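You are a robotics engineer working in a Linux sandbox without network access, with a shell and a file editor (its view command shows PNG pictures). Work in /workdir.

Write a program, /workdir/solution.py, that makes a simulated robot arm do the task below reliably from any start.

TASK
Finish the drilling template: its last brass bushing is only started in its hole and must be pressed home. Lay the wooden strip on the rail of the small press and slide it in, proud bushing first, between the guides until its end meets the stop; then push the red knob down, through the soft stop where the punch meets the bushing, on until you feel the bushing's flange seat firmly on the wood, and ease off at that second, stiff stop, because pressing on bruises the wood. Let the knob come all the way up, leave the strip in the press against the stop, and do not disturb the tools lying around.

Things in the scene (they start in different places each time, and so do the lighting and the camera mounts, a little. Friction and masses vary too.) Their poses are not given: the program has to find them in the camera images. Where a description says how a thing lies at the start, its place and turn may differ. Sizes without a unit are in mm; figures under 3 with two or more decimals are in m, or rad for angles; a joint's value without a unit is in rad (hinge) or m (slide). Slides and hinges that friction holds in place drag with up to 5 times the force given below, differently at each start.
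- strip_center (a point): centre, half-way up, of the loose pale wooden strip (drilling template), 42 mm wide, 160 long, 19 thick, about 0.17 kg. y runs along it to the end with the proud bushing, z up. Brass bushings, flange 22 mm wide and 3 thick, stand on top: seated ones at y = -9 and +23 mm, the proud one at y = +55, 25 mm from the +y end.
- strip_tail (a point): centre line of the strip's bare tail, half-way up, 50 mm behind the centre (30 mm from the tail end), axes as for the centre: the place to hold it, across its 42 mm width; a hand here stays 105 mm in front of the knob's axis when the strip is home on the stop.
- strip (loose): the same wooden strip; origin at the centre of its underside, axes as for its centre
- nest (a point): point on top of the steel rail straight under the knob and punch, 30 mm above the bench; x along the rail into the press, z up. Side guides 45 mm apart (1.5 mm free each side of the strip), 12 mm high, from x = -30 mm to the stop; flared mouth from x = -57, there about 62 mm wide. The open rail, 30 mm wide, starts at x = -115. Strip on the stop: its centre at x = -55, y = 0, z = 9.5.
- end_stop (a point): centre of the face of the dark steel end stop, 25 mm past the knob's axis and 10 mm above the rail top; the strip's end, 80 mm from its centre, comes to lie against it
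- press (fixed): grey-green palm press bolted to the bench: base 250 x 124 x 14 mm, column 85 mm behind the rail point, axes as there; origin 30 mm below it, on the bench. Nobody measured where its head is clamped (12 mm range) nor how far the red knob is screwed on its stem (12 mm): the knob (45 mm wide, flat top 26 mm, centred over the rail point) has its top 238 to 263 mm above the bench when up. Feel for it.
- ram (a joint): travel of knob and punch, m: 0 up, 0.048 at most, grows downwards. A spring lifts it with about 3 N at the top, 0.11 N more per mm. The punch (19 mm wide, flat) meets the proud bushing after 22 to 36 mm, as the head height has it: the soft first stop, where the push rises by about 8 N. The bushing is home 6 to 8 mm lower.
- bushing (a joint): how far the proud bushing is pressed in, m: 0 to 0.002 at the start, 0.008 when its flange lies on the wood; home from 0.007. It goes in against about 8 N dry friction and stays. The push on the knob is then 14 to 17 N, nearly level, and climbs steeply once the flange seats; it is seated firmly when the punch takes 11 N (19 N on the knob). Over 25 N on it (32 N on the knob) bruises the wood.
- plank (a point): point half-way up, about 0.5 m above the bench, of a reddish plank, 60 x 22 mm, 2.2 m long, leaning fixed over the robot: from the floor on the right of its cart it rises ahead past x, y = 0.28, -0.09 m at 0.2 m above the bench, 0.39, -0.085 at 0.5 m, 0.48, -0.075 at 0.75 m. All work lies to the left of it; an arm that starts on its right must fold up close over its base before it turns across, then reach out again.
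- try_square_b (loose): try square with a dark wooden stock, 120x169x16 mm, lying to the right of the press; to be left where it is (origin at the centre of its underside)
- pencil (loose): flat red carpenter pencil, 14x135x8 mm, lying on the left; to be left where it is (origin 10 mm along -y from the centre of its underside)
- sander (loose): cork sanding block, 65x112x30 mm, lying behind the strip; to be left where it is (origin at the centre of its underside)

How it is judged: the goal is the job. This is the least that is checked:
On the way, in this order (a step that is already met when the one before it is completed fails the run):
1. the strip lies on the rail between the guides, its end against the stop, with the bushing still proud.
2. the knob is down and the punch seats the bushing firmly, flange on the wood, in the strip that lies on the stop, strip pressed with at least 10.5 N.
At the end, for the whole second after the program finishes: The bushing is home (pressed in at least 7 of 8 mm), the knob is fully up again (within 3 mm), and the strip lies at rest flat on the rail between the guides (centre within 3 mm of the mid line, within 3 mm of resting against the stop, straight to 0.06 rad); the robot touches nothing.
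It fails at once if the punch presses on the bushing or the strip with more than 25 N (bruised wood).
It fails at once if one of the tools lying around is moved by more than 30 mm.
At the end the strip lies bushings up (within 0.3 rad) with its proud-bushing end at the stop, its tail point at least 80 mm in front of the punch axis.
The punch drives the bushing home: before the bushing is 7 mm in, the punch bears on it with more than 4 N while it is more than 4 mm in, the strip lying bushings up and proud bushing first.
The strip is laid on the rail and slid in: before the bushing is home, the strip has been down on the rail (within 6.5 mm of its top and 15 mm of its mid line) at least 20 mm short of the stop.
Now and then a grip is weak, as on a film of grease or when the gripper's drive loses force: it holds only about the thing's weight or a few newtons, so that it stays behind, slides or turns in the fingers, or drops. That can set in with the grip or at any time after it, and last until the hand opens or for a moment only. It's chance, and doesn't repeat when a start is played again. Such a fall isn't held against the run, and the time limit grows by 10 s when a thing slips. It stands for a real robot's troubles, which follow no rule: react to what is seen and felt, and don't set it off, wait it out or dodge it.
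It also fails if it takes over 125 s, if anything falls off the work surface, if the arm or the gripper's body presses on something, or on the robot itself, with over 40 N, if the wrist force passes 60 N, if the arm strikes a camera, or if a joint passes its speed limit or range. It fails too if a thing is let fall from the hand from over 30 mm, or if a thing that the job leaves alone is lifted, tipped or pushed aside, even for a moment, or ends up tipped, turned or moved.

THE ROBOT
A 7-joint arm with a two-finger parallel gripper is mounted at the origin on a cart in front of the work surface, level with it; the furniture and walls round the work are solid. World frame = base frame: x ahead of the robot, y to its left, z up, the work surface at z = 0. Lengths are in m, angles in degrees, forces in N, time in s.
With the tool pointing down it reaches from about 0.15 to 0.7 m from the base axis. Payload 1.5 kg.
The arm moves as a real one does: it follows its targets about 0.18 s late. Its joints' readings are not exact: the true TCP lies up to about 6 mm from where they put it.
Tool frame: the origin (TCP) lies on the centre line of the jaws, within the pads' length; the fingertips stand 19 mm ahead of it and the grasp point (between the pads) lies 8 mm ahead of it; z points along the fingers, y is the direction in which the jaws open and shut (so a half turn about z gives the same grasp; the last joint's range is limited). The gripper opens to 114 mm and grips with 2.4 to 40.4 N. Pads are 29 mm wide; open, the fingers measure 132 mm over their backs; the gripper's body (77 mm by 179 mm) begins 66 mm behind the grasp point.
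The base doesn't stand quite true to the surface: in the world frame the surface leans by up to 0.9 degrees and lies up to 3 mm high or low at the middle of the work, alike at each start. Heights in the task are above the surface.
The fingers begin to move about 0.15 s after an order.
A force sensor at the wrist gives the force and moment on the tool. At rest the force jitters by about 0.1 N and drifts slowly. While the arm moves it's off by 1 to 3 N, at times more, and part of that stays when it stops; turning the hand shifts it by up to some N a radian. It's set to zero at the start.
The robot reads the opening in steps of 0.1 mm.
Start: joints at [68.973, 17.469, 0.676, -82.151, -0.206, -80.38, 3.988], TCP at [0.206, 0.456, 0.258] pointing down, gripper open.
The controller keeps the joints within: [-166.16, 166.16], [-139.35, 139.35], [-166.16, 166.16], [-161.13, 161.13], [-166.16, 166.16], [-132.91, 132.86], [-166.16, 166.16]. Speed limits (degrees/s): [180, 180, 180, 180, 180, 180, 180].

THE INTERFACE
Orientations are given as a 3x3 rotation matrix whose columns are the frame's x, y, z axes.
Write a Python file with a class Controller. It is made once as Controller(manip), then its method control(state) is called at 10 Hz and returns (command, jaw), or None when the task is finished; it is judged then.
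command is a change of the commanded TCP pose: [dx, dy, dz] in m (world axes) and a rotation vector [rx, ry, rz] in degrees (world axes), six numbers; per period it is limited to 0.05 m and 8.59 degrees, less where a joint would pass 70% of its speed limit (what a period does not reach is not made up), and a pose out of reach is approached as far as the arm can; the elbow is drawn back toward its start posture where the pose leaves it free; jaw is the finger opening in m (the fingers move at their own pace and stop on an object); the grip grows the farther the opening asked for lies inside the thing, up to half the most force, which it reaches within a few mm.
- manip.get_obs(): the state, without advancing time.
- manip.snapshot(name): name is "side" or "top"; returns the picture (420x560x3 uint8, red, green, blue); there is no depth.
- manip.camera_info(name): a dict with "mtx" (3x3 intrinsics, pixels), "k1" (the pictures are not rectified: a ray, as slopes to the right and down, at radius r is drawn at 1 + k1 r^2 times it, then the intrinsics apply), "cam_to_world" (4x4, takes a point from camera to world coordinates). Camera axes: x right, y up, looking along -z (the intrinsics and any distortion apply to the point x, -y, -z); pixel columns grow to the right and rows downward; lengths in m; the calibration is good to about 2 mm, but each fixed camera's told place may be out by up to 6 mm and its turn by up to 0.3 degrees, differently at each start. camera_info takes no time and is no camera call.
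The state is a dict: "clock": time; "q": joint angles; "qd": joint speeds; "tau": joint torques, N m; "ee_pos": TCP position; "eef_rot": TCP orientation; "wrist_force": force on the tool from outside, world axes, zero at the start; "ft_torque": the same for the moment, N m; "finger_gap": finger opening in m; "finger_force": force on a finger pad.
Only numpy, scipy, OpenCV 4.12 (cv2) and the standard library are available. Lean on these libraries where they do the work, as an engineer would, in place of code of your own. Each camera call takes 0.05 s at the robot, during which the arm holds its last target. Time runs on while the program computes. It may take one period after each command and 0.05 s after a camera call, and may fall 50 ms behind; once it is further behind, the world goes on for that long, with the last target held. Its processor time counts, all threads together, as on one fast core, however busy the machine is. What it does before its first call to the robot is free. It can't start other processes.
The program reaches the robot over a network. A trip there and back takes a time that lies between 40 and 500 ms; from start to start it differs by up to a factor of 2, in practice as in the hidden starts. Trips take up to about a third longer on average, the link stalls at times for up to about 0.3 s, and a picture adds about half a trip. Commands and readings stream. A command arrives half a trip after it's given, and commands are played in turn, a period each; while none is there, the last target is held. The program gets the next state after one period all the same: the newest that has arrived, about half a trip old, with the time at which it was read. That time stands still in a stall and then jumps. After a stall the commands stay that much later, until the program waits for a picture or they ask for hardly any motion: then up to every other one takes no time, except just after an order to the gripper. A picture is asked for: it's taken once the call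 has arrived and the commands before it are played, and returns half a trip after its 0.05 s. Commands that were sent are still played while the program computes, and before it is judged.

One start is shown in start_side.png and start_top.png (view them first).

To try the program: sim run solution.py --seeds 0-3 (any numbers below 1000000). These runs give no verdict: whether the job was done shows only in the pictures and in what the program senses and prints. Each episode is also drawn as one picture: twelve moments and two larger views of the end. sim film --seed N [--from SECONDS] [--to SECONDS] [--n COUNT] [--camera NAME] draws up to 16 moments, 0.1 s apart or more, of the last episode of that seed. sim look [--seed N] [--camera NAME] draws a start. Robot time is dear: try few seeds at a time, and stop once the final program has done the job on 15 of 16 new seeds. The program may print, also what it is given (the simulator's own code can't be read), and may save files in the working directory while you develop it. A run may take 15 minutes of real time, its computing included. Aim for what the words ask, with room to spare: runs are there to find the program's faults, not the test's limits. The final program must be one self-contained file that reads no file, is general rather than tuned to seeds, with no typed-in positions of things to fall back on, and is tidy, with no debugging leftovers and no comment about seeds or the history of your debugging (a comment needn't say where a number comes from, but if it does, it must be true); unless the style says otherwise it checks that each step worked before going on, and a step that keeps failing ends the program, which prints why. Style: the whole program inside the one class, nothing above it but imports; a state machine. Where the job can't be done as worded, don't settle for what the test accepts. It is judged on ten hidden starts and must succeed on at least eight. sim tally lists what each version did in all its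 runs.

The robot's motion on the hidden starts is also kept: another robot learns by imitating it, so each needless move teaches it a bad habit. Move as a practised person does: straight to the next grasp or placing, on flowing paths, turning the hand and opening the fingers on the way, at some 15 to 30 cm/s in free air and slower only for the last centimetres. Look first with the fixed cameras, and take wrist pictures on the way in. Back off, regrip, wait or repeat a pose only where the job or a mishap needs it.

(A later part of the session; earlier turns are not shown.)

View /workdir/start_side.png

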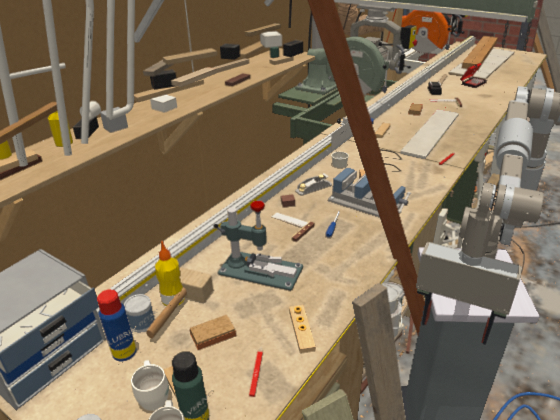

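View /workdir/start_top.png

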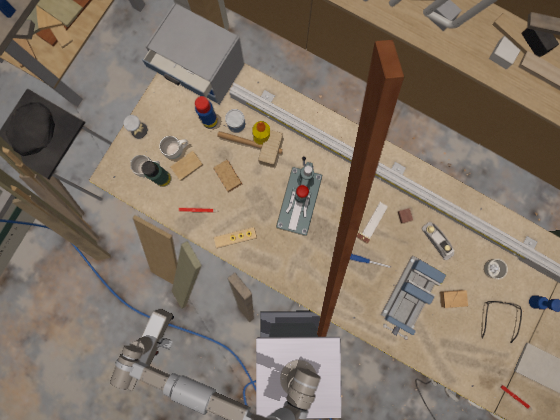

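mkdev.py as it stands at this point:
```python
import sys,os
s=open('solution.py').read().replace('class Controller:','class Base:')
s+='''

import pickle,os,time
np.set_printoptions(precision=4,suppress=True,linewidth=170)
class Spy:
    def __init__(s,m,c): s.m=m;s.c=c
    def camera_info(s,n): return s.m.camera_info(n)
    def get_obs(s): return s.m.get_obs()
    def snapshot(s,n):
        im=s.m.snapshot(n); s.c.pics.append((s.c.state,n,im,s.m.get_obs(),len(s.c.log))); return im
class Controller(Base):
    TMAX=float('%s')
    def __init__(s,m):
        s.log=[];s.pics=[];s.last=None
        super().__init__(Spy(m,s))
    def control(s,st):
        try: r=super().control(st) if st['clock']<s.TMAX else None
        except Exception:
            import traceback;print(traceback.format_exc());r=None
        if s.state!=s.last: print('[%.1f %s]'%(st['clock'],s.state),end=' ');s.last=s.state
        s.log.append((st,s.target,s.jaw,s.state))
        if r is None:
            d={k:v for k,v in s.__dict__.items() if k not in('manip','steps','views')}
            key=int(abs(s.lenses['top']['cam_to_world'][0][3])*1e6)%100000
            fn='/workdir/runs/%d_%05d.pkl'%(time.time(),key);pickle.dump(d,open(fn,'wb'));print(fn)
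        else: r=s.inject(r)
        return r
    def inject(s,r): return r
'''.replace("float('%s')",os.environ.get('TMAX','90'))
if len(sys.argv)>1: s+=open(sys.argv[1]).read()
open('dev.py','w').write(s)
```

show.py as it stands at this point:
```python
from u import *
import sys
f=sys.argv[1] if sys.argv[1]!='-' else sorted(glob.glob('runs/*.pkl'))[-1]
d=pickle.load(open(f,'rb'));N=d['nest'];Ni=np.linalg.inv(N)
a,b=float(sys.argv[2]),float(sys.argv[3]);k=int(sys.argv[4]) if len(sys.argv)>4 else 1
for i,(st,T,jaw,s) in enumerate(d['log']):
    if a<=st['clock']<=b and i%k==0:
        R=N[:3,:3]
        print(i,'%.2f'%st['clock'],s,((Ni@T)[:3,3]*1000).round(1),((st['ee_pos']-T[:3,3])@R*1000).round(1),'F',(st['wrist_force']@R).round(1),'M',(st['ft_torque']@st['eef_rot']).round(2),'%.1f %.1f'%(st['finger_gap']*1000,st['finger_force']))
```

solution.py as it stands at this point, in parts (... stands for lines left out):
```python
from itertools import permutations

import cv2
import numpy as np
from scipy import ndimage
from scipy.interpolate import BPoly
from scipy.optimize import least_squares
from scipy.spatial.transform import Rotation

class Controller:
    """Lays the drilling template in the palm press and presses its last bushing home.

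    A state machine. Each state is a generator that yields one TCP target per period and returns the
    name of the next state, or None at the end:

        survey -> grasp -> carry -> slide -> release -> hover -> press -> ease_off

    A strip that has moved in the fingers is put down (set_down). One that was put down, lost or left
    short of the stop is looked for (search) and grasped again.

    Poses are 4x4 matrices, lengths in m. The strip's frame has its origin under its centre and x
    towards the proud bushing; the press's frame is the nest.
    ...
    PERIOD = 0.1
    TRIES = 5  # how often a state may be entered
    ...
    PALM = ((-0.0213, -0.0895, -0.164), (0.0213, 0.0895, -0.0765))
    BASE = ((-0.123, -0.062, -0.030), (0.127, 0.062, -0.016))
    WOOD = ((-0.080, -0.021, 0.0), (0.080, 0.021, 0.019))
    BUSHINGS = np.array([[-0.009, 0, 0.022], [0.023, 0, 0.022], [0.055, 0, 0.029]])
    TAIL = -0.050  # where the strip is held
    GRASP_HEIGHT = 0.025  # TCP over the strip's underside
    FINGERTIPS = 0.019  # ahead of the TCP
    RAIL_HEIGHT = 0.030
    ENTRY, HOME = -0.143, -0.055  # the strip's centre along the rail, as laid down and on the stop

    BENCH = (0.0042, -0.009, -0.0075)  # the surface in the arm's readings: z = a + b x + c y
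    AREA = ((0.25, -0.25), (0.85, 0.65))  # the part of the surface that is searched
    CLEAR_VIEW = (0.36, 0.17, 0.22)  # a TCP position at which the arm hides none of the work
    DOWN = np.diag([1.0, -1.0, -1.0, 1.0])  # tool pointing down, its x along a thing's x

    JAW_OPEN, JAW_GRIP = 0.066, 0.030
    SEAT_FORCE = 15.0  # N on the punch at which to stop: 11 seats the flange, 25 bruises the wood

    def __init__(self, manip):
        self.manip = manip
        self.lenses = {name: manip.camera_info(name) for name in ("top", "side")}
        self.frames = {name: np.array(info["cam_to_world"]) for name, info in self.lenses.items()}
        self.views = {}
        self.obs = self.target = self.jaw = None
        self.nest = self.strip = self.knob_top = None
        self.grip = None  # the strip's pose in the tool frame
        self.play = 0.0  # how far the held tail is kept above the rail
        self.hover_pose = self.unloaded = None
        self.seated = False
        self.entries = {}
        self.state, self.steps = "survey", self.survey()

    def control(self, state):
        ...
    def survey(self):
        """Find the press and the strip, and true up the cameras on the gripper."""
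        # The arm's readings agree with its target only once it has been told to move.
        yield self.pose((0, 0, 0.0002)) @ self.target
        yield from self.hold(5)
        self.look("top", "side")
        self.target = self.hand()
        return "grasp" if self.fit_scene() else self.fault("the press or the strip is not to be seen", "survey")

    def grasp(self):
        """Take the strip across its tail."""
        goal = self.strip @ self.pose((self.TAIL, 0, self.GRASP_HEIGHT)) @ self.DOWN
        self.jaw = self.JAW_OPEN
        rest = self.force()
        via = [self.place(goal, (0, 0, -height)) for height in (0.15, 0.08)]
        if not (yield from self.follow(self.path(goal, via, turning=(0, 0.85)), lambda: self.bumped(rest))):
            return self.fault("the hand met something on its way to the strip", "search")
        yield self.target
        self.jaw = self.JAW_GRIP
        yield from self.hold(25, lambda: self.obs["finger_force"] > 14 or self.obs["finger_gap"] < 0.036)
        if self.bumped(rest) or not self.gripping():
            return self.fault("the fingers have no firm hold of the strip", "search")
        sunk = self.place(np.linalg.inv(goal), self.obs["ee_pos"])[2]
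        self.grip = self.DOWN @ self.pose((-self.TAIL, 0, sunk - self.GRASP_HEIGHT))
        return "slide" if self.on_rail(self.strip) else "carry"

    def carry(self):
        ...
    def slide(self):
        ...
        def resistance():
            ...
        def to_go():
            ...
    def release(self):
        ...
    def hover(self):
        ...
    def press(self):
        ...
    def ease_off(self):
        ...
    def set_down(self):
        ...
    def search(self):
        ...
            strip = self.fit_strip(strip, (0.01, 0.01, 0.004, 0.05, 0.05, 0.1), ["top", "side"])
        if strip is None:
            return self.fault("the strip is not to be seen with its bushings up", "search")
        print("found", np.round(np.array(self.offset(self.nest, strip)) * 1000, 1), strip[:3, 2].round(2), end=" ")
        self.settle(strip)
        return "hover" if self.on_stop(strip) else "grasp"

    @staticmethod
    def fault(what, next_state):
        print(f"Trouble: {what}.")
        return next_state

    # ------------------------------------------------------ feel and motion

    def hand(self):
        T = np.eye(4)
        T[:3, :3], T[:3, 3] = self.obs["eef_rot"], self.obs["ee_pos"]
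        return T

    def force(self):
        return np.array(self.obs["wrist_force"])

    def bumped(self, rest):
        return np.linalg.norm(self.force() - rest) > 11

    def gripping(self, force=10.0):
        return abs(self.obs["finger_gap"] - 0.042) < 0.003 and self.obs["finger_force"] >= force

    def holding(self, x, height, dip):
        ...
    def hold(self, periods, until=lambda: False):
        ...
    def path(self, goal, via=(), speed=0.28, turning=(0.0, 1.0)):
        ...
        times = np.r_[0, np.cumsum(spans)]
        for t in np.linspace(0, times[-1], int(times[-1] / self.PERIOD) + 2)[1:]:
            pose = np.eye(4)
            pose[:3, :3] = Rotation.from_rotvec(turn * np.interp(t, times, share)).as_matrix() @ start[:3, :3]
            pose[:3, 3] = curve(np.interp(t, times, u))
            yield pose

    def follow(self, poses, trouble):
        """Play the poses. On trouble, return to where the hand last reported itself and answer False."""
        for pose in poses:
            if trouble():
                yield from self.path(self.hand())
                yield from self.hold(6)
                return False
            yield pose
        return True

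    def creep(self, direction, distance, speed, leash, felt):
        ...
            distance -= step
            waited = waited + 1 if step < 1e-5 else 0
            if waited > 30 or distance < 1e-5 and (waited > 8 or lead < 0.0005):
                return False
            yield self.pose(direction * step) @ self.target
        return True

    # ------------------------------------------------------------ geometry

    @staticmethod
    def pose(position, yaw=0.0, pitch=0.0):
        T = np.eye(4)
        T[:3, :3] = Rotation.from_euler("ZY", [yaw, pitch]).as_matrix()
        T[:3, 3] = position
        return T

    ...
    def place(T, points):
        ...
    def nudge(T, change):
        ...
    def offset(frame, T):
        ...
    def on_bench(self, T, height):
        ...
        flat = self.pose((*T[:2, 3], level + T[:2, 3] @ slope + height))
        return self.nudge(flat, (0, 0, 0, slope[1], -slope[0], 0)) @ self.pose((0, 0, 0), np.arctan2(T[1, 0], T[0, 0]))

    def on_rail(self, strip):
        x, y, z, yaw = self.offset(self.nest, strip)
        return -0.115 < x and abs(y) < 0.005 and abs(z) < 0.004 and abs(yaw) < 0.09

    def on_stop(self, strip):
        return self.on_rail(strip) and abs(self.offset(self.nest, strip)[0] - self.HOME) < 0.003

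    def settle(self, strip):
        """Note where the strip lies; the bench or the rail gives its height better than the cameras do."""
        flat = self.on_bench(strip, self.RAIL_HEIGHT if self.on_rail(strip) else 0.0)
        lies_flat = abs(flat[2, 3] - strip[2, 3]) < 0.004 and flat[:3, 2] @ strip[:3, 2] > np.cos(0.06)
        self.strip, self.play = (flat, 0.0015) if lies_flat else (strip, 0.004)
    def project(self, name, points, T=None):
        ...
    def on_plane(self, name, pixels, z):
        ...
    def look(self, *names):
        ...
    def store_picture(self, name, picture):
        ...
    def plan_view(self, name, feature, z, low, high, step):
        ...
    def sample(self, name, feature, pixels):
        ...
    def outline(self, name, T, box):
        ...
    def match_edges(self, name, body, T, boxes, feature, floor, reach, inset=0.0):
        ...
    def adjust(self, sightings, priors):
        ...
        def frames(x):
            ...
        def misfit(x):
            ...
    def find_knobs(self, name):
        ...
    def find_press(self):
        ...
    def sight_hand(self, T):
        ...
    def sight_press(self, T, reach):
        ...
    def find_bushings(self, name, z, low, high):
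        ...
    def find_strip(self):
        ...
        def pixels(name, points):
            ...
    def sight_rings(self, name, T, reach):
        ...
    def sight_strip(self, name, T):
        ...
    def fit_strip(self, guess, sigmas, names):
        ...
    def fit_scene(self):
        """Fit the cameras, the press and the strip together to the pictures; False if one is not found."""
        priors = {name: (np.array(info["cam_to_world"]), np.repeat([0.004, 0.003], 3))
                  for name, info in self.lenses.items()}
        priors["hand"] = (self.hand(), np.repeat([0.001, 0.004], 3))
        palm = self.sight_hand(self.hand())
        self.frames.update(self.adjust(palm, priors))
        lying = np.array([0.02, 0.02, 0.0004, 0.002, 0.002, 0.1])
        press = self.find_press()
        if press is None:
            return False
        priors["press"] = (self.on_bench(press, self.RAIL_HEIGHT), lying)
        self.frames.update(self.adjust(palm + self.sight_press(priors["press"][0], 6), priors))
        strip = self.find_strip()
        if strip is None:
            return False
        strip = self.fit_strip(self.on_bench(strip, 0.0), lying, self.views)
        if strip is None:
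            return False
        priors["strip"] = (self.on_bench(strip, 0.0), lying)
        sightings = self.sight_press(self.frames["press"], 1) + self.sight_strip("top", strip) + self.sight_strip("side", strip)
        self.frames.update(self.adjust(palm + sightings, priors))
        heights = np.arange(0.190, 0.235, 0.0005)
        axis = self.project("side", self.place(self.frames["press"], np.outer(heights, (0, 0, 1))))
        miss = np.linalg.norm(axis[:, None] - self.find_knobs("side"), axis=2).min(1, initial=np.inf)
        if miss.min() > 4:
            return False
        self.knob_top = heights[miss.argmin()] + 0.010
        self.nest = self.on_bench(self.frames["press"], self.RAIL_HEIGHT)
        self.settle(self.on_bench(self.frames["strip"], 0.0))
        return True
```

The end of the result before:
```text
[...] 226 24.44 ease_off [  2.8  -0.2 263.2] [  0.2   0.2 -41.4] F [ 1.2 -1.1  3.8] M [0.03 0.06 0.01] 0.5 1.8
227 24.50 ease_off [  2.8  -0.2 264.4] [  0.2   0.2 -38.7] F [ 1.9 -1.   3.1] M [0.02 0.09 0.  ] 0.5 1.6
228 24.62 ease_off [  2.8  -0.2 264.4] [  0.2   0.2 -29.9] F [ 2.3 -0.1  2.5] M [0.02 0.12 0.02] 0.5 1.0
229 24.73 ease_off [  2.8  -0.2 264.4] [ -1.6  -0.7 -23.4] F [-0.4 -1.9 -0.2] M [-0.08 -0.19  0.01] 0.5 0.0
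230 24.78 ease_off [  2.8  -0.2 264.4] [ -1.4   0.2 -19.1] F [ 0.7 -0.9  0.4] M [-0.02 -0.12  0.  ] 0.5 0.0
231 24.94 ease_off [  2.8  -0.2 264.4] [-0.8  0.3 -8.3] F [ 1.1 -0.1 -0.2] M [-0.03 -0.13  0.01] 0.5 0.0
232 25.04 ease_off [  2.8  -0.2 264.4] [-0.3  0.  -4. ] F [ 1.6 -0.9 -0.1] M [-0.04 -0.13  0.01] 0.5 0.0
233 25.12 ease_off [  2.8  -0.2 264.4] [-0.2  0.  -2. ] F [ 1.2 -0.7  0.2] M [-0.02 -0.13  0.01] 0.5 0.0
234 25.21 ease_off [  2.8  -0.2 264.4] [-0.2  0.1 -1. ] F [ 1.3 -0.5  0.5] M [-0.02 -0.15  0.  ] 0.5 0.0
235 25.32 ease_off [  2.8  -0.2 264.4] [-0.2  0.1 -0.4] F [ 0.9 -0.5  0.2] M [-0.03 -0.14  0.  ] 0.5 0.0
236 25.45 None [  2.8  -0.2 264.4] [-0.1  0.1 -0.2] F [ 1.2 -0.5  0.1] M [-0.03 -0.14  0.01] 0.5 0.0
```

```bash
cd /workdir; python3 - <<'E'
s=open('solution.py').read()
a=s.index("    def grasp(self):");b=s.index("    @staticmethod\n    def fault")
s=s[:a]+'''    def reach(self):
        """Bring the open fingers down either side of the strip's tail."""
        goal = self.strip @ self.pose((self.TAIL, 0, self.GRASP_HEIGHT)) @ self.DOWN
        self.jaw = self.JAW_OPEN
        self.unloaded = self.force()
        via = [self.place(goal, (0, 0, -height)) for height in (0.15, 0.08)]
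        if not (yield from self.follow(self.path(goal, via, turning=(0, 0.85)))):
            return self.fault("the hand met something on its way to the strip", "search")
        yield self.target
        return "grasp"

    def grasp(self):
        """Shut the fingers on the tail."""
        self.jaw = self.JAW_GRIP
        yield from self.hold(20, lambda: self.obs["finger_gap"] < 0.045)
        yield from self.hold(4, self.gripping)
        if self.bumped() or not self.gripping(force=0):
            return self.fault("the fingers missed the strip", "search")
        if not self.gripping():
            self.jaw = self.JAW_OPEN
            yield from self.hold(20, lambda: self.obs["finger_gap"] > 0.05)
            return self.fault("the grip is weak", "grasp")
        sunk = self.offset(self.target, self.hand())[2]
        self.grip = self.DOWN @ self.pose((-self.TAIL, 0, sunk - self.GRASP_HEIGHT))
        self.unloaded = self.force()
        return "slide" if self.on_rail(self.strip) else "carry"

    def carry(self):
        """Bring the strip over the rail, and see how it sits in the fingers."""
        goal = self.holding(self.ENTRY, self.play + 0.006)
        via = [(*self.target[:2, 3], goal[2, 3] + 0.035), goal[:3, 3] + (0, 0, 0.030)]
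        steps = self.path(goal, via, speed=0.2, turning=(0.12, 0.9))
        if not (yield from self.follow(steps, lambda: not self.gripping())):
            return self.fault("the strip slipped on the way", "set_down")
        yield from self.hold(3)
        self.look("top")
        expected = self.hand() @ self.grip
        seen = self.fit_strip(expected, (0.02, 0.01, 0.001, 0.005, 0.01, 0.003), ["top"])
        if seen is None or not self.gripping():
            return self.fault("the strip is not in the fingers as it was taken", "set_down")
        x, y, _, _ = self.offset(expected, seen)
        print("held", np.round([x*1000, y*1000], 1), end=" ")  #DBG
        if abs(x) > 0.014 or abs(y) > 0.008:
            return self.fault("the strip has moved in the fingers", "set_down")
        self.grip = self.grip @ self.pose((x, y, 0))
        self.unloaded = self.force()
        return "slide"

    def slide(self):
        """Lay the strip's head on the rail and slide it in until the stop is felt."""
        along = self.nest[:3, 0]

        def to_go():
            return self.HOME - self.offset(self.nest, self.hand() @ self.grip)[0]

        def resisted():
            return (self.unloaded - self.force()) @ along > (3.0 if to_go() < 0.004 else 8.0)

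        laid = self.holding(self.HOME - to_go(), self.play)
        near = self.holding(self.HOME - min(0.001, to_go()), self.play)
        steps = self.path(near, [laid[:3, 3]] * 4, speed=0.06, turning=(0, 0.3))
        if (yield from self.follow(steps, lambda: resisted() or not self.gripping(force=0))):
            yield from self.creep(along, 0.012, resisted)
        print("stop", round(to_go() * 1000, 1), round((self.unloaded - self.force()) @ along, 1), end=" ")  #DBG
        if to_go() > 0.008:
            return self.fault("the strip did not slide up to the stop", "set_down")
        self.on_stop_known = resisted() and abs(to_go()) < 0.004
        return "release"

    def release(self):
        """Let go of the strip."""
        self.jaw = self.JAW_OPEN
        yield from self.hold(3)
        return "hover"

    def hover(self):
        """Rise to the knob, shutting the fingers on the way, and check that the strip is on the stop."""
        goal = self.over_knob(0.008)
        start, top = self.target[:3, 3], goal[2, 3] + 0.05
        via = [(*start[:2], top - 0.05), (*start[:2], top), (*goal[:2, 3], top - 0.01)]
        sent, lags = [start], []
        for pose in self.path(goal, via, turning=(0.3, 0.9)):
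            if pose[2, 3] > self.nest[2, 3] + 0.12:
                self.jaw = 0.0
            reached = np.linalg.norm(sent - self.obs["ee_pos"], axis=1).argmin()
            if reached > 0:
                lags.append(len(sent) - reached)
            sent.append(pose[:3, 3])
            yield pose
        self.lag = int(np.ceil(np.median(lags))) if lags else 12
        yield from self.hold(2)
        self.look("side")
        if not self.seen_on_stop():
            return self.fault("the strip is not seen on the stop", "search")
        return "check" if self.seated else "press"

    def press(self):
        """Push the knob through the soft stop until the flange seats on the wood.

        The arm yields like a spring, so against a stiff stop the push grows with every step ordered.
        The steps whose effect has not been felt yet are kept so short that, were the flange to seat
        at once, they could raise the force on the punch to PUNCH_CAP and no further.
        """
        down = -self.nest[:3, 2]
        rest = self.unloaded = self.force()
        stiffness = self.ARM_STIFFNESS / (self.nest[:2, 3] @ self.nest[:2, 3])

        def stroke():
            return self.offset(self.over_knob(0.0), self.hand())[:3] @ (self.over_knob(0.0)[:3, :3].T @ down)

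        def punch():
            return self.force()[2] - rest[2] - self.SPRING @ (1, stroke())

        # The punch cannot meet the bushing within the first 22 mm, nor seat it within 28.
        unfelt = deque([0.0], maxlen=self.lag + 1)
        for pose in self.path(self.over_knob(-0.021), speed=0.04):
            unfelt.append((pose[:3, 3] - self.target[:3, 3]) @ down)
            yield pose
        clock = None
        for _ in range(200):
            if punch() > 4 and self.soft_stop is None:
                self.soft_stop = stroke()
            pressed_in = 0.0 if self.soft_stop is None else stroke() - self.soft_stop
            if punch() > (self.PUNCH_SEAT if pressed_in > 0.004 else self.PUNCH_CAP - 1) or stroke() > 0.052:
                break
            if self.force()[2] - rest[2] < 1 and stroke() > 0.015:
                break
            room = (self.PUNCH_CAP - punch()) / stiffness + (0.005 if self.soft_stop is None else 0.0)
            step = max(0.0, min(room / unfelt.maxlen, room - sum(unfelt))) if self.obs["clock"] != clock else 0.0
            clock = self.obs["clock"]
            unfelt.append(step)
            yield self.pose(down * step) @ self.target
        self.seated = punch() > self.PUNCH_SEAT and pressed_in > 0.004
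        print("lag", self.lag, "soft", self.soft_stop, "in", round(pressed_in*1000, 1), "punch", round(punch(), 1), end=" ")  #DBG
        yield from self.hold(2)
        return "ease_off"

    def ease_off(self):
        """Let the knob come all the way up and lift the fingers clear of it."""
        yield from self.path(self.over_knob(0.03), speed=0.1)
        yield from self.hold(3)
        return "check" if self.seated else self.fault("the flange was not felt to seat", "search")

    def check(self):
        """See that the knob is up and the strip still on the stop."""
        self.look("side")
        if not self.seen_on_stop():
            return self.fault("the strip has left the stop", "search")
        knob_top = self.find_knob_top()
        print("knob", knob_top and round((knob_top - self.knob_top) * 1000, 1), end=" ")  #DBG
        if knob_top is None or knob_top < self.knob_top - 0.003:
            yield from self.hold(3)
            return self.fault("the knob is not seen to be up", "check")
        print("Done: the bushing is home.")
        return None

    def set_down(self):
        """Lower a strip that is still between the fingers onto what lies below it."""
        x, y, _, _ = self.offset(self.nest, self.target)
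        drop = self.target[2, 3] - self.on_bench(self.target, self.GRASP_HEIGHT + 0.008)[2, 3]
        if self.obs["finger_gap"] > 0.036 and drop > 0 and (x < -0.17 or abs(y) > 0.11):
            yield from self.follow(self.path(self.pose((0, 0, -drop)) @ self.target, speed=0.05))
        return "search"

    def search(self):
        """Let go, clear the view and find where the strip lies now."""
        if self.jaw == self.JAW_GRIP:
            self.jaw = self.JAW_OPEN
            yield from self.hold(3)
        goal = self.pose(self.CLEAR_VIEW, self.offset(np.eye(4), self.nest)[3]) @ self.DOWN
        start = self.target[:3, 3]
        if np.linalg.norm(goal[:3, 3] - start) > 0.01:
            above = (*start[:2], max(start[2] + 0.03, goal[2, 3] - 0.03))
            yield from self.path(goal, [above, above], turning=(0.3, 1))
        self.look("side", "top")
        strip = self.find_strip()
        if strip is not None:
            strip = self.fit_strip(strip, (0.01, 0.01, 0.004, 0.05, 0.05, 0.1), ["top", "side"])
        if strip is None:
            return self.fault("the strip is not to be seen with its bushings up", "search")
        print("found", np.round(np.array(self.offset(self.nest, strip)) * 1000, 1), strip[:3, 2].round(2), end=" ")  #DBG
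        self.settle(strip)
        self.on_stop_known = self.on_stop(strip, 0.002)
        return "hover" if self.on_stop_known else "reach"

'''+s[b:]
s=s.replace('return "grasp" if self.fit_scene()','return "reach" if self.fit_scene()')
s=s.replace("survey -> grasp -> carry -> slide -> release -> hover -> press -> ease_off","survey -> reach -> grasp -> carry -> slide -> release -> hover -> press -> ease_off -> check")
s=s.replace("""    SEAT_FORCE = 15.0  # N on the punch at which to stop: 11 seats the flange, 25 bruises the wood
""","""    ARM_STIFFNESS = 1400.0  # N m; over the square of the reach, it gives the arm's vertical N/m
    SPRING = np.array([3.0, 110.0])  # the ram's spring: N at the top, N per m
    PUNCH_SEAT, PUNCH_CAP = 14.5, 19.0  # N on the punch: 11 seats the flange, 25 bruises the wood
""")
s=s.replace("""        self.hover_pose = self.unloaded = None
        self.seated = False
""","""        self.unloaded = None  # the wrist force with nothing touched
        self.lag = None  # periods from an order until it shows in the readings
        self.soft_stop = None  # the knob's stroke when the punch met the bushing
        self.on_stop_known = self.seated = False
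""")
a=s.index("    def bumped(");b=s.index("    def hold(")
s=s[:a]+'''    def bumped(self):
        return np.linalg.norm(self.force() - self.unloaded) > 11

    def gripping(self, force=10.0):
        return abs(self.obs["finger_gap"] - 0.042) < 0.003 and self.obs["finger_force"] >= force

    def holding(self, x, height):
        """The TCP pose that holds the strip's centre at x along the rail, its tail at a height above
        the rail and its head dipped so that it lands first."""
        dip = (self.play + 0.002) / (self.WOOD[1][0] - self.TAIL)
        tail = self.nest @ self.pose((x + self.TAIL, 0, height), pitch=dip)
        return tail @ self.pose((-self.TAIL, 0, 0)) @ np.linalg.inv(self.grip)

    def over_knob(self, height):
        """The TCP pose that puts the fingertips' rear edge at a height over the raised knob.

        The hand leans back, which keeps the wrist within reach and the forearm away from the plank.
        """
        lean = self.nest @ self.pose((0, 0, self.knob_top + height), pitch=-np.radians(15))
        return lean @ self.DOWN @ self.pose((0.008, 0, -self.FINGERTIPS))

'''+s[b:]
a=s.index("    def follow(");b=s.index("    # ------------------------------------------------------------ geometry")
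s=s[:a]+'''    def follow(self, poses, trouble=lambda: False):
        """Play the poses (True), unless there is trouble or the hand bumps into something (False)."""
        for pose in poses:
            if self.bumped():
                yield from self.path(self.hand())
                yield from self.hold(6)
                return False
            if trouble():
                return False
            yield pose
        return True

    def creep(self, direction, distance, felt):
        """Advance slowly until something is felt, the distance is used up or the hand is stuck.

        The target stays within 5 mm of the last reported position, so however late the readings are,
        it overruns a contact by no more than that.
        """
        waited = 0
        while not felt() and waited < 15:
            lead = (self.target[:3, 3] - self.obs["ee_pos"]) @ direction
            step = np.clip(min(0.005 - lead, distance), 0, 0.001)
            distance -= step
            waited = waited + 1 if step < 5e-5 else 0
            yield self.pose(direction * step) @ self.target

'''+s[b:]
s=s.replace('''    def on_stop(self, strip):
        return self.on_rail(strip) and abs(self.offset(self.nest, strip)[0] - self.HOME) < 0.003
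''','''    def on_stop(self, strip, tolerance):
        return self.on_rail(strip) and self.offset(self.nest, strip)[0] > self.HOME - tolerance
''')
a=s.index("        heights = np.arange(0.190");
s=s[:a]+'''        self.nest = self.on_bench(self.frames["press"], self.RAIL_HEIGHT)
        self.settle(self.on_bench(self.frames["strip"], 0.0))
        self.knob_top = self.find_knob_top()
        return self.knob_top is not None

    def find_knob_top(self):
        """Height of the knob's top above the rail, from the side picture, or None."""
        heights = np.arange(0.160, 0.235, 0.0005)
        axis = self.project("side", self.place(self.nest, np.outer(heights, (0, 0, 1))))
        miss = np.linalg.norm(axis[:, None] - self.find_knobs("side"), axis=2).min(1, initial=np.inf)
        return heights[miss.argmin()] + 0.010 if miss.min() < 4 else None

    def seen_on_stop(self):
        """Whether the side picture shows the strip on the stop; one camera is less sure than the feel."""
        home = self.nest @ self.pose((self.HOME, 0, 0))
        strip = self.fit_strip(home, (0.01, 0.001, 0.0005, 0.003, 0.003, 0.01), ["side"])
        if strip is not None: print("home", np.round(np.array(self.offset(self.nest, strip)) * 1000, 1), end=" ")  #DBG
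        return strip is not None and self.on_stop(strip, 0.004 if self.on_stop_known else 0.002)
'''
s=s.replace("from itertools","from collections import deque\nfrom itertools")
s=s.replace('''            return self.offset(self.over_knob(0.0), self.hand())[:3] @ (self.over_knob(0.0)[:3, :3].T @ down)''','''            return (self.obs["ee_pos"] - self.over_knob(0.0)[:3, 3]) @ down''')
open('solution.py','w').write(s)
E
TMAX=70 python3 mkdev.py; sim run dev.py --seeds 0; python3 show.py - 15 40 | cut -c1-80
```

```text
seed 0: ran (33.23 s, 0.33 s of it while the program computed)
  peaks (forces smoothed over 0.04 s; joint_speed as a share of its limit): {'wrist_N': 25.9, 'joint_speed': 0.42}
  printed:
    [0.0 survey] [0.5 reach] [5.0 grasp] [5.7 carry] held [1.7 1. ] [8.0 slide] stop 19.6 -1.2 Trouble: the strip did not slide up to the stop.
    [11.4 search] found [-74.1  -0.5  -1.    0.2] [0.01 0.01 1.  ] [13.8 reach] [17.0 grasp] [17.8 slide] stop 0.9 3.1 [19.6 release] [19.9 hover] home [-55.4   1.7  -0.4  13.7] [22.4 press] lag 6 soft 0.03152752132441633 in 6.4 punch 14.9 [29.8 ease_off] home [-55.4   1.5  -0.3   8.7] knob -0.5 Done: the bushing is home.
    [31.3 None] /workdir/runs/1799215707_40768.pkl
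seed 0 drawn, picture: /workdir/pics/film_19_0.png
1 run
127 15.12 reach [-230.7  -81.8  185.9] [-28.7 -21.7   4.5] F [ 1.2 -0.7  0. ] M 
128 15.22 reach [-216.2  -70.7  182.5] [-43.1 -32.9   7.9] F [ 1.4 -0.5 -0.1] M 
129 15.32 reach [-198.8  -57.5  177. ] [-58.6 -45.1  12.8] F [ 0.5 -0.9 -0.6] M 
130 15.43 reach [-180.3  -43.3  168.8] [-71.7 -54.6  20.7] F [ 1.6 -0.2  0.4] M 
131 15.53 reach [-163.8  -30.8  158.1] [-80.8 -61.2  30.3] F [ 0.7 -1.3 -0.2] M 
132 15.62 reach [-150.2  -20.4  145. ] [-85.6 -64.6  41.9] F [1.8 0.2 0.2] M [-0
133 15.71 reach [-139.9  -12.5  129.9] [-85.5 -64.4  54.8] F [ 1.5 -0.5  1.1] M 
134 15.83 reach [-132.9   -7.3  113.9] [-73.2 -54.9  65.2] F [1.3 0.3 0.3] M [-0
135 15.88 reach [-128.7   -4.    98.2] [-68.9 -51.9  77.7] F [ 1.8  0.1 -0.1] M 
136 15.99 reach [-126.3   -2.2   83.6] [-52.  -40.3  83.2] F [ 0.9 -1.   0.8] M 
137 16.12 reach [-125.1   -1.3   70.5] [-30.6 -25.6  81. ] F [ 2.3  0.6 -0.5] M 
138 16.23 reach [-124.5   -0.8   59. ] [-18.8 -17.8  78.6] F [ 2.2 -0.3 -0.4] M 
139 16.30 reach [-124.2   -0.6   49.2] [-12.3 -12.8  77. ] F [ 2.3 -0.9 -0.3] M 
140 16.40 reach [-124.1   -0.5   41. ] [-5.7 -8.1 69.7] F [ 1.2 -1.8  0.2] M [-0
141 16.52 reach [-124.1   -0.5   34.5] [-1.2 -2.7 60.2] F [ 0.5 -0.   0.8] M [-0
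142 16.62 reach [-124.1   -0.5   29.7] [-0.  -0.5 51.2] F [ 1.3 -1.1 -0.5] M [-0
143 16.72 reach [-124.1   -0.5   26.6] [ 0.2  0.2 41.3] F [ 0.5  0.2 -0.2] M [-0
144 16.80 reach [-124.1   -0.5   25. ] [ 0.1  0.4 33.4] F [ 1.4 -0.1  0.1] M [-0
145 16.90 reach [-124.1   -0.5   25. ] [ 0.   0.5 23.7] F [ 1.9  0.1 -0. ] M [-0
146 17.02 grasp [-124.1   -0.5   25. ] [-0.   0.4 14.6] F [ 1.2 -0.6  0.2] M [-0
147 17.11 grasp [-124.1   -0.5   25. ] [-0.1  0.4  9.1] F [ 1.  -0.4  0.9] M [-0
148 17.23 grasp [-124.1   -0.5   25. ] [-0.1  0.3  4.2] F [ 1.5 -0.8 -0.3] M [-0
149 17.32 grasp [-124.1   -0.5   25. ] [-0.1  0.2  1.8] F [ 1.  -0.7 -0.4] M [-0
150 17.42 grasp [-124.1   -0.5   25. ] [-0.   0.2  0.8] F [ 1.3 -0.8 -0.5] M [-0
151 17.52 grasp [-124.1   -0.5   25. ] [0.  0.2 0.4] F [ 1.1 -0.7 -0.1] M [-0.04
152 17.61 grasp [-124.1   -0.5   25. ] [0.  0.2 0.3] F [ 0.9 -0.6 -0.1] M [-0.03
153 17.70 grasp [-124.1   -0.5   25. ] [-0.   0.2  0.2] F [ 1.3 -0.8 -0.2] M [-0
154 17.79 slide [-123.2   -0.    26.5] [-0.9 -0.3 -1.4] F [ 1.2 -0.9 -0.1] M [-0
155 17.93 slide [-118.3   -0.    26.7] [-5.8 -0.3 -1.5] F [ 1.1 -0.8  0.2] M [-0
156 18.02 slide [-113.    -0.    26.7] [-11.1  -0.3  -1.5] F [ 1.3 -0.7  0.7] M 
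157 18.12 slide [-109.    -0.    26.7] [-15.1  -0.3  -1.5] F [ 1.1 -0.7  1.1] M 
158 18.21 slide [-106.5   -0.    26.7] [-17.6  -0.3  -1.5] F [ 0.8 -1.   1.2] M 
159 18.33 slide [-105.3    0.    26.7] [-19.3  -0.4  -1.5] F [ 1.8 -1.   1.4] M 
160 18.38 slide [-105.3    0.    26.7] [-19.4  -0.1  -1.5] F [ 0.7 -0.5  1.7] M 
161 18.52 slide [-105.3    0.    26.7] [-12.2  -0.1  -0.9] F [ 0.7 -1.   0.6] M 
162 18.62 slide [-105.3    0.    26.7] [-6.7 -0.4 -0.7] F [-0.1 -0.5 -0.3] M [-0
163 18.73 slide [-104.3    0.    26.7] [-3.1 -1.  -0.5] F [ 0.8 -0.3  0.2] M [-0
164 18.80 slide [-103.3    0.    26.7] [-1.9 -1.4 -0.4] F [ 1.2 -0.1 -0.2] M [-0
165 18.93 slide [-102.3    0.    26.7] [-2.8 -0.8 -0.3] F [ 1.1 -0.6 -0.2] M [-0
166 19.02 slide [-101.3    0.    26.7] [-3.9 -0.5 -0.2] F [ 1.2 -1.  -0.3] M [-0
167 19.11 slide [-100.3    0.    26.7] [-4.9 -0.6 -0.2] F [ 1.4 -1.1 -0. ] M [-0
168 19.18 slide [-100.2    0.    26.7] [-5.  -0.5 -0.1] F [ 1.1 -1.2  0.1] M [-0
169 19.30 slide [-100.1    0.    26.7] [-5.  -0.5 -0. ] F [ 0.5 -0.9  0. ] M [-0
170 19.43 slide [-100.1    0.    26.7] [-5.  -0.3 -0.1] F [ 0.  -1.2  0.1] M [-0
171 19.52 slide [-100.1    0.    26.7] [-5.   0.7 -0.1] F [ 0.3 -1.2  0.5] M [-0
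172 19.61 release [-100.1    0.    26.7] [-5.   1.2 -0.1] F [-1.9 -0.5  0.8] M [
173 19.73 release [-100.1    0.    26.7] [-4.9  1.2 -0.3] F [-3.6 -0.8  1.4] M [
174 19.81 release [-100.1    0.    26.7] [-4.9  1.2 -0.5] F [-4.2 -0.5  1. ] M [
175 19.91 hover [-100.1   -0.    30.7] [-4.9  1.3 -4.7] F [-4.6 -0.8  1.2] M [-0
176 20.01 hover [-100.1   -0.1   38.2] [ -4.9   1.4 -12.2] F [-4.9 -0.9  1.2] M 
177 20.09 hover [-100.1   -0.3   49.5] [ -3.4   1.6 -23.5] F [-0.4 -1.  -1.5] M 
178 20.23 hover [-100.1   -0.4   64.6] [  4.5  -0.1 -37.6] F [ 2.  -1.7 -0.7] M 
179 20.32 hover [-100.1   -0.6   83.5] [  3.    0.4 -56.6] F [ 1.3 -0.3 -0.5] M 
180 20.43 hover [-99.8  -0.9 106.3] [  1.6   0.2 -78.8] F [ 1.2 -0.6 -0.5] M [-0
181 20.50 hover [-99.2  -1.2 132.7] [   0.3   -0.3 -102.8] F [ 1.2 -1.  -0.9] M 
182 20.57 hover [-98.   -1.5 159. ] [  -0.8   -0.3 -123.9] F [ 1.3 -0.5 -0.7] M 
183 20.73 hover [-95.8  -1.7 183.7] [  -2.1   -0.3 -128.2] F [ 1.3 -1.5 -1.7] M 
184 20.82 hover [-92.3  -1.9 206.5] [  -6.4    0.8 -134. ] F [ 0.8 -1.3 -0.5] M 
185 20.93 hover [-87.   -2.  227.2] [ -12.1    1.3 -134.4] F [ 1.  -1.6 -1.5] M 
186 21.03 hover [-79.3  -2.  245.3] [ -18.7    1.  -126.7] F [ 0.9 -1.1 -0.5] M 
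187 21.07 hover [-68.5  -1.9 259.7] [ -29.     0.8 -132.7] F [ 2.5 -1.  -0. ] M 
188 21.23 hover [-55.1  -1.7 268.9] [ -41.3    1.3 -102.1] F [ 3.1 -0.1  0.3] M 
189 21.32 hover [-40.9  -1.4 272.6] [-53.6  -0.1 -83.9] F [ 0.6 -0.1 -0.3] M [-0
190 21.41 hover [-27.9  -1.  272.1] [-63.1  -0.4 -63. ] F [0.2 0.9 0.8] M [0.   
191 21.52 hover [-17.   -0.8 269. ] [-69.    0.7 -38.2] F [ 0.4 -1.3  0.5] M [-0
192 21.62 hover [ -8.6  -0.5 264.4] [-68.8   0.5 -16.9] F [ 0.6 -0.2  0.3] M [-0
193 21.73 hover [ -2.7  -0.3 259. ] [-62.2   0.4   4.8] F [ 0.8 -0.4  1. ] M [-0
194 21.82 hover [  0.8  -0.1 253.7] [-53.8   0.9  17.9] F [2.  0.2 0.5] M [-0.02
195 21.93 hover [  2.3  -0.1 249.3] [-40.4  -0.   23.6] F [ 1.3 -0.3  2.1] M [-0
196 22.02 hover [  2.8  -0.  246.3] [-29.1  -0.4  24.5] F [ 0.8 -0.5  0.5] M [-0
197 22.12 hover [  2.8   0.  244.9] [-17.9  -1.2  21.9] F [ 1.6 -1.   0.6] M [-0
198 22.15 hover [  2.8   0.  244.9] [-15.3  -1.6  20.7] F [ 1.  -0.4 -0.3] M [-0
199 22.15 hover [  2.8   0.  244.9] [-15.3  -1.6  20.7] F [ 1.  -0.4 -0.3] M [-0
200 22.43 press [  2.8  -0.  242.7] [-0.9  0.3 11.3] F [ 1.4 -0.1  0.6] M [-0.02
201 22.92 press [  2.8  -0.  238.9] [0.2 0.2 6.6] F [ 1.2 -0.4  0.4] M [-0.02 -0
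202 23.02 press [  2.8  -0.  235. ] [ 0.2  0.1 10.2] F [ 1.1 -0.5  0.6] M [-0.02
203 23.15 press [  2.8  -0.  231.2] [ 0.1  0.1 13.9] F [ 1.2 -0.4  0.3] M [-0.02
204 23.24 press [  2.8  -0.  227.3] [ 0.2 -0.  17. ] F [ 1.1 -0.9  0.6] M [-0.02
205 23.33 press [  2.8  -0.  223.4] [ 0.4 -0.2 18.8] F [ 1.1 -0.3  0.5] M [-0.02
206 23.45 press [  2.8  -0.  219.6] [ 0.6 -0.5 19. ] F [ 1.  -0.8  0.4] M [-0.02
207 23.53 press [  2.8  -0.  217. ] [ 0.5 -0.4 19.6] F [ 0.1 -0.3  3.3] M [-0.09
208 23.62 press [  2.8  -0.  215.9] [ 0.4 -0.2 19. ] F [ 0.6 -1.8  4.1] M [-0.31
209 23.71 press [  2.8  -0.  215.9] [ 0.5 -0.3 16. ] F [-0.5 -2.   5. ] M [-0.21
210 23.81 press [  2.8  -0.  215.9] [ 0.5 -0.3 12.1] F [ 0.3 -1.3  4.9] M [-0.27
211 23.94 press [  2.8  -0.  215.9] [ 0.5 -0.3  6.7] F [ 0.6 -1.2  5.7] M [-0.27
212 24.03 press [  2.8  -0.  215.9] [ 0.5 -0.3  3.9] F [-0.1 -2.1  5.2] M [-0.27
213 24.06 press [  2.8  -0.  214.4] [ 0.5 -0.3  4.9] F [-0.1 -1.8  5.1] M [-0.28
214 24.06 press [  2.8  -0.  214.4] [ 0.5 -0.3  4.9] F [-0.1 -1.8  5.1] M [-0.28
215 24.32 press [  2.8  -0.  212.9] [ 0.5 -0.3  4.2] F [-0.  -1.8  5.7] M [-0.28
216 24.44 press [  2.8  -0.  211.4] [ 0.5 -0.3  5.6] F [ 0.1 -1.9  5.8] M [-0.29
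217 24.50 press [  2.8  -0.  210. ] [ 0.5 -0.3  7. ] F [ 0.2 -2.1  5.8] M [-0.29
218 24.62 press [  2.8  -0.  208.5] [ 0.5 -0.3  7.8] F [ 0.2 -1.7  6.1] M [-0.28
219 24.73 press [  2.8  -0.  207. ] [ 0.5 -0.3  8.7] F [-0.8 -2.2  6.1] M [-0.3 
220 24.78 press [  2.8  -0.  205.6] [ 0.5 -0.3  9.7] F [-0.7 -2.2  6.2] M [-0.3 
221 24.94 press [  2.8  -0.  204.1] [ 0.5 -0.3  9.3] F [-0.3 -1.8  6. ] M [-0.31
222 25.04 press [  2.8  -0.  204. ] [ 0.5 -0.3  8. ] F [-0.1 -2.2  6.2] M [-0.32
223 25.12 press [  2.8  -0.  202.5] [ 0.5 -0.3  8.3] F [-0.3 -2.2  6.5] M [-0.32
224 25.21 press [  2.8  -0.  201.2] [ 0.5 -0.3  8.5] F [-0.3 -2.   7.1] M [-0.31
225 25.32 press [  2.8  -0.  199.7] [ 0.5 -0.3  8.4] F [-0.8 -2.1  7. ] M [-0.32
226 25.45 press [  2.8   0.  198.2] [ 0.5 -0.3  8.4] F [-0.4 -2.   6.9] M [-0.33
227 25.55 press [  2.8   0.  196.7] [ 0.5 -0.3  9.1] F [-0.3 -2.5  7.1] M [-0.35
228 25.63 press [  2.8   0.  195.8] [ 0.5 -0.3  9.7] F [-0.9 -2.8  9.4] M [-0.4 
229 25.75 press [  2.8   0.  195.8] [ 0.5 -0.2  9.6] F [-2.  -3.7 13.2] M [-0.61
230 25.78 press [  2.8   0.  195.8] [ 0.5 -0.2  9.6] F [-2.4 -3.4 13.8] M [-0.64
231 25.78 press [  2.8   0.  195.8] [ 0.5 -0.2  9.6] F [-2.4 -3.4 13.8] M [-0.64
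232 26.04 press [  2.8   0.  195.8] [ 0.5 -0.   8.8] F [-4.8 -5.4 19.3] M [-0.93
233 26.14 press [  2.8   0.  195.8] [ 0.5 -0.1  8.1] F [-4.6 -5.1 18.7] M [-0.93
234 26.22 press [  2.8   0.  195.8] [ 0.5 -0.1  7.8] F [-5.  -5.2 18.6] M [-0.92
235 26.34 press [  2.8  -0.  195.5] [ 0.5 -0.1  7.8] F [-4.6 -5.3 18.5] M [-0.94
236 26.44 press [  2.8  -0.  195.2] [ 0.5 -0.1  8.1] F [-4.7 -5.1 18.7] M [-0.92
237 26.54 press [  2.8   0.  194.9] [ 0.5 -0.1  8.4] F [-4.8 -5.  18.8] M [-0.93
238 26.64 press [  2.8  -0.  194.6] [ 0.5 -0.1  8.7] F [-4.6 -5.2 18.5] M [-0.92
239 26.74 press [  2.8   0.  194.3] [ 0.5 -0.1  9. ] F [-4.9 -5.2 18.7] M [-0.93
240 26.85 press [  2.8   0.  194. ] [ 0.5 -0.1  9.1] F [-5.2 -5.3 18.8] M [-0.94
241 26.92 press [  2.8   0.  193.7] [ 0.5 -0.1  9.3] F [-4.8 -5.2 18.7] M [-0.94
242 26.92 press [  2.8   0.  193.7] [ 0.5 -0.1  9.3] F [-4.8 -5.2 18.7] M [-0.94
243 27.11 press [  2.8   0.  193.4] [ 0.5 -0.1  9.3] F [-4.8 -5.  18.8] M [-0.93
244 27.24 press [  2.8   0.  193.1] [ 0.5 -0.1  9.3] F [-5.1 -5.  18.9] M [-0.93
245 27.32 press [  2.8   0.  192.8] [ 0.5 -0.1  9.5] F [-4.9 -5.  18.7] M [-0.93
246 27.43 press [  2.8   0.  192.5] [ 0.5 -0.1  9.7] F [-4.9 -4.9 18.8] M [-0.93
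247 27.54 press [  2.8  -0.  192.2] [ 0.5 -0.1  9.8] F [-4.7 -5.  18.8] M [-0.94
248 27.64 press [  2.8   0.  191.9] [ 0.5 -0.1  9.9] F [-5.  -5.2 18.9] M [-0.92
249 27.73 press [  2.8   0.  191.6] [ 0.5 -0.1 10. ] F [-5.  -5.1 18.9] M [-0.93
250 27.83 press [  2.8   0.  191.6] [ 0.5 -0.1  9.9] F [-5.3 -5.2 18.9] M [-0.94
251 27.93 press [  2.8   0.  191.3] [ 0.5 -0.1  9.9] F [-5.1 -5.5 19.2] M [-0.94
252 28.03 press [  2.8   0.  191.1] [ 0.5 -0.1  9.9] F [-5.1 -5.1 19.5] M [-0.94
253 28.14 press [  2.8   0.  190.8] [ 0.5 -0.1  9.9] F [-5.1 -5.  18.9] M [-0.94
254 28.24 press [  2.8   0.  190.5] [ 0.5 -0.1 10. ] F [-5.1 -5.3 19. ] M [-0.95
255 28.33 press [  2.8   0.  190.2] [ 0.5 -0.1 10.2] F [-5. -5. 19.] M [-0.93 -0
256 28.42 press [  2.8   0.  189.9] [ 0.5 -0.1 10.4] F [-5.4 -5.2 19.4] M [-0.94
257 28.42 press [  2.8   0.  189.9] [ 0.5 -0.1 10.4] F [-5.4 -5.2 19.4] M [-0.94
258 28.42 press [  2.8   0.  189.9] [ 0.5 -0.1 10.4] F [-5.4 -5.2 19.4] M [-0.94
259 28.71 press [  2.8   0.  189.6] [ 0.5 -0.1 10.3] F [-5.1 -5.1 18.9] M [-0.95
260 28.82 press [  2.8   0.  189.3] [ 0.5 -0.1 10.4] F [-4.9 -5.2 18.9] M [-0.94
261 28.94 press [  2.8   0.  189. ] [ 0.5 -0.1 10.6] F [-5.  -4.9 19.3] M [-0.95
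262 29.03 press [  2.8   0.  188.7] [ 0.5 -0.1 10.7] F [-5.1 -5.2 19.4] M [-0.94
263 29.12 press [  2.8   0.  188.4] [ 0.5 -0.1 10.7] F [-4.9 -5.  19.4] M [-0.95
264 29.24 press [  2.8   0.  188.2] [ 0.5 -0.1 10.9] F [-5.3 -5.4 19.8] M [-0.97
265 29.30 press [  2.8   0.  188.1] [ 0.5 -0.1 11. ] F [-5.4 -5.3 20. ] M [-0.98
266 29.40 press [  2.8   0.  188.1] [ 0.5 -0.1 11. ] F [-5.6 -5.6 20.9] M [-1.01
267 29.48 press [  2.8   0.  188.1] [ 0.5 -0.1 11. ] F [-5.8 -5.6 21.7] M [-1.04
268 29.63 press [  2.8   0.  188.1] [ 0.5 -0.1 11. ] F [-6.3 -6.  22.4] M [-1.08
269 29.75 press [  2.8   0.  188.1] [ 0.5 -0.1 10.9] F [-6.6 -5.7 23.3] M [-1.1 
270 29.83 ease_off [  2.8   0.  190.5] [ 0.5 -0.1  8.5] F [-6.9 -6.3 23.6] M [-1
271 29.94 ease_off [  2.8   0.  196.7] [ 0.5 -0.1  2.3] F [-6.9 -6.1 23.9] M [-1
272 30.04 ease_off [  2.8   0.  206. ] [ 0.5 -0.1 -7.1] F [-7.  -6.5 24.2] M [-1
273 30.12 ease_off [  2.8   0.  215.8] [  0.5  -0.1 -16.8] F [-7.2 -6.1 24.2] M 
274 30.15 ease_off [  2.8   0.  225.5] [  0.5  -0.1 -26.5] F [-7.  -6.5 24.2] M 
275 30.31 ease_off [  2.8  -0.  235.2] [  0.5  -0.1 -36.2] F [-5.9 -5.6 22.4] M 
276 30.45 ease_off [  2.8  -0.  244.5] [  0.3  -0.2 -45.2] F [-1.3 -3.1 11.7] M 
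277 30.55 ease_off [  2.8  -0.  252.3] [  0.2  -0.2 -52.9] F [ 1.1 -2.4  7.4] M 
278 30.61 ease_off [  2.8  -0.  258.4] [  0.3  -0.3 -58.4] F [ 1.7 -1.   5.6] M 
279 30.68 ease_off [  2.8  -0.  262.9] [  0.3  -0.4 -59.3] F [ 1.4 -1.3  6.2] M 
280 30.81 ease_off [  2.8  -0.  265.7] [  0.4  -0.4 -54.3] F [ 1.2 -0.8  4.7] M 
281 30.94 ease_off [  2.8  -0.  266.9] [  0.4  -0.3 -44.3] F [ 2.4 -1.5  4.2] M 
282 31.02 ease_off [  2.8  -0.  266.9] [  0.4  -0.3 -36.7] F [ 2.  -0.7  2.4] M 
283 31.11 ease_off [  2.8  -0.  266.9] [ -0.6  -0.3 -28. ] F [ 1.2 -1.   0.3] M 
284 31.23 ease_off [  2.8  -0.  266.9] [ -2.3   1.2 -18.3] F [1.1 0.4 0.1] M [-0
285 31.31 None [  2.8  -0.  266.9] [ -2.4   1.8 -12.6] F [ 1.2  0.2 -0.1] M [-0.
```

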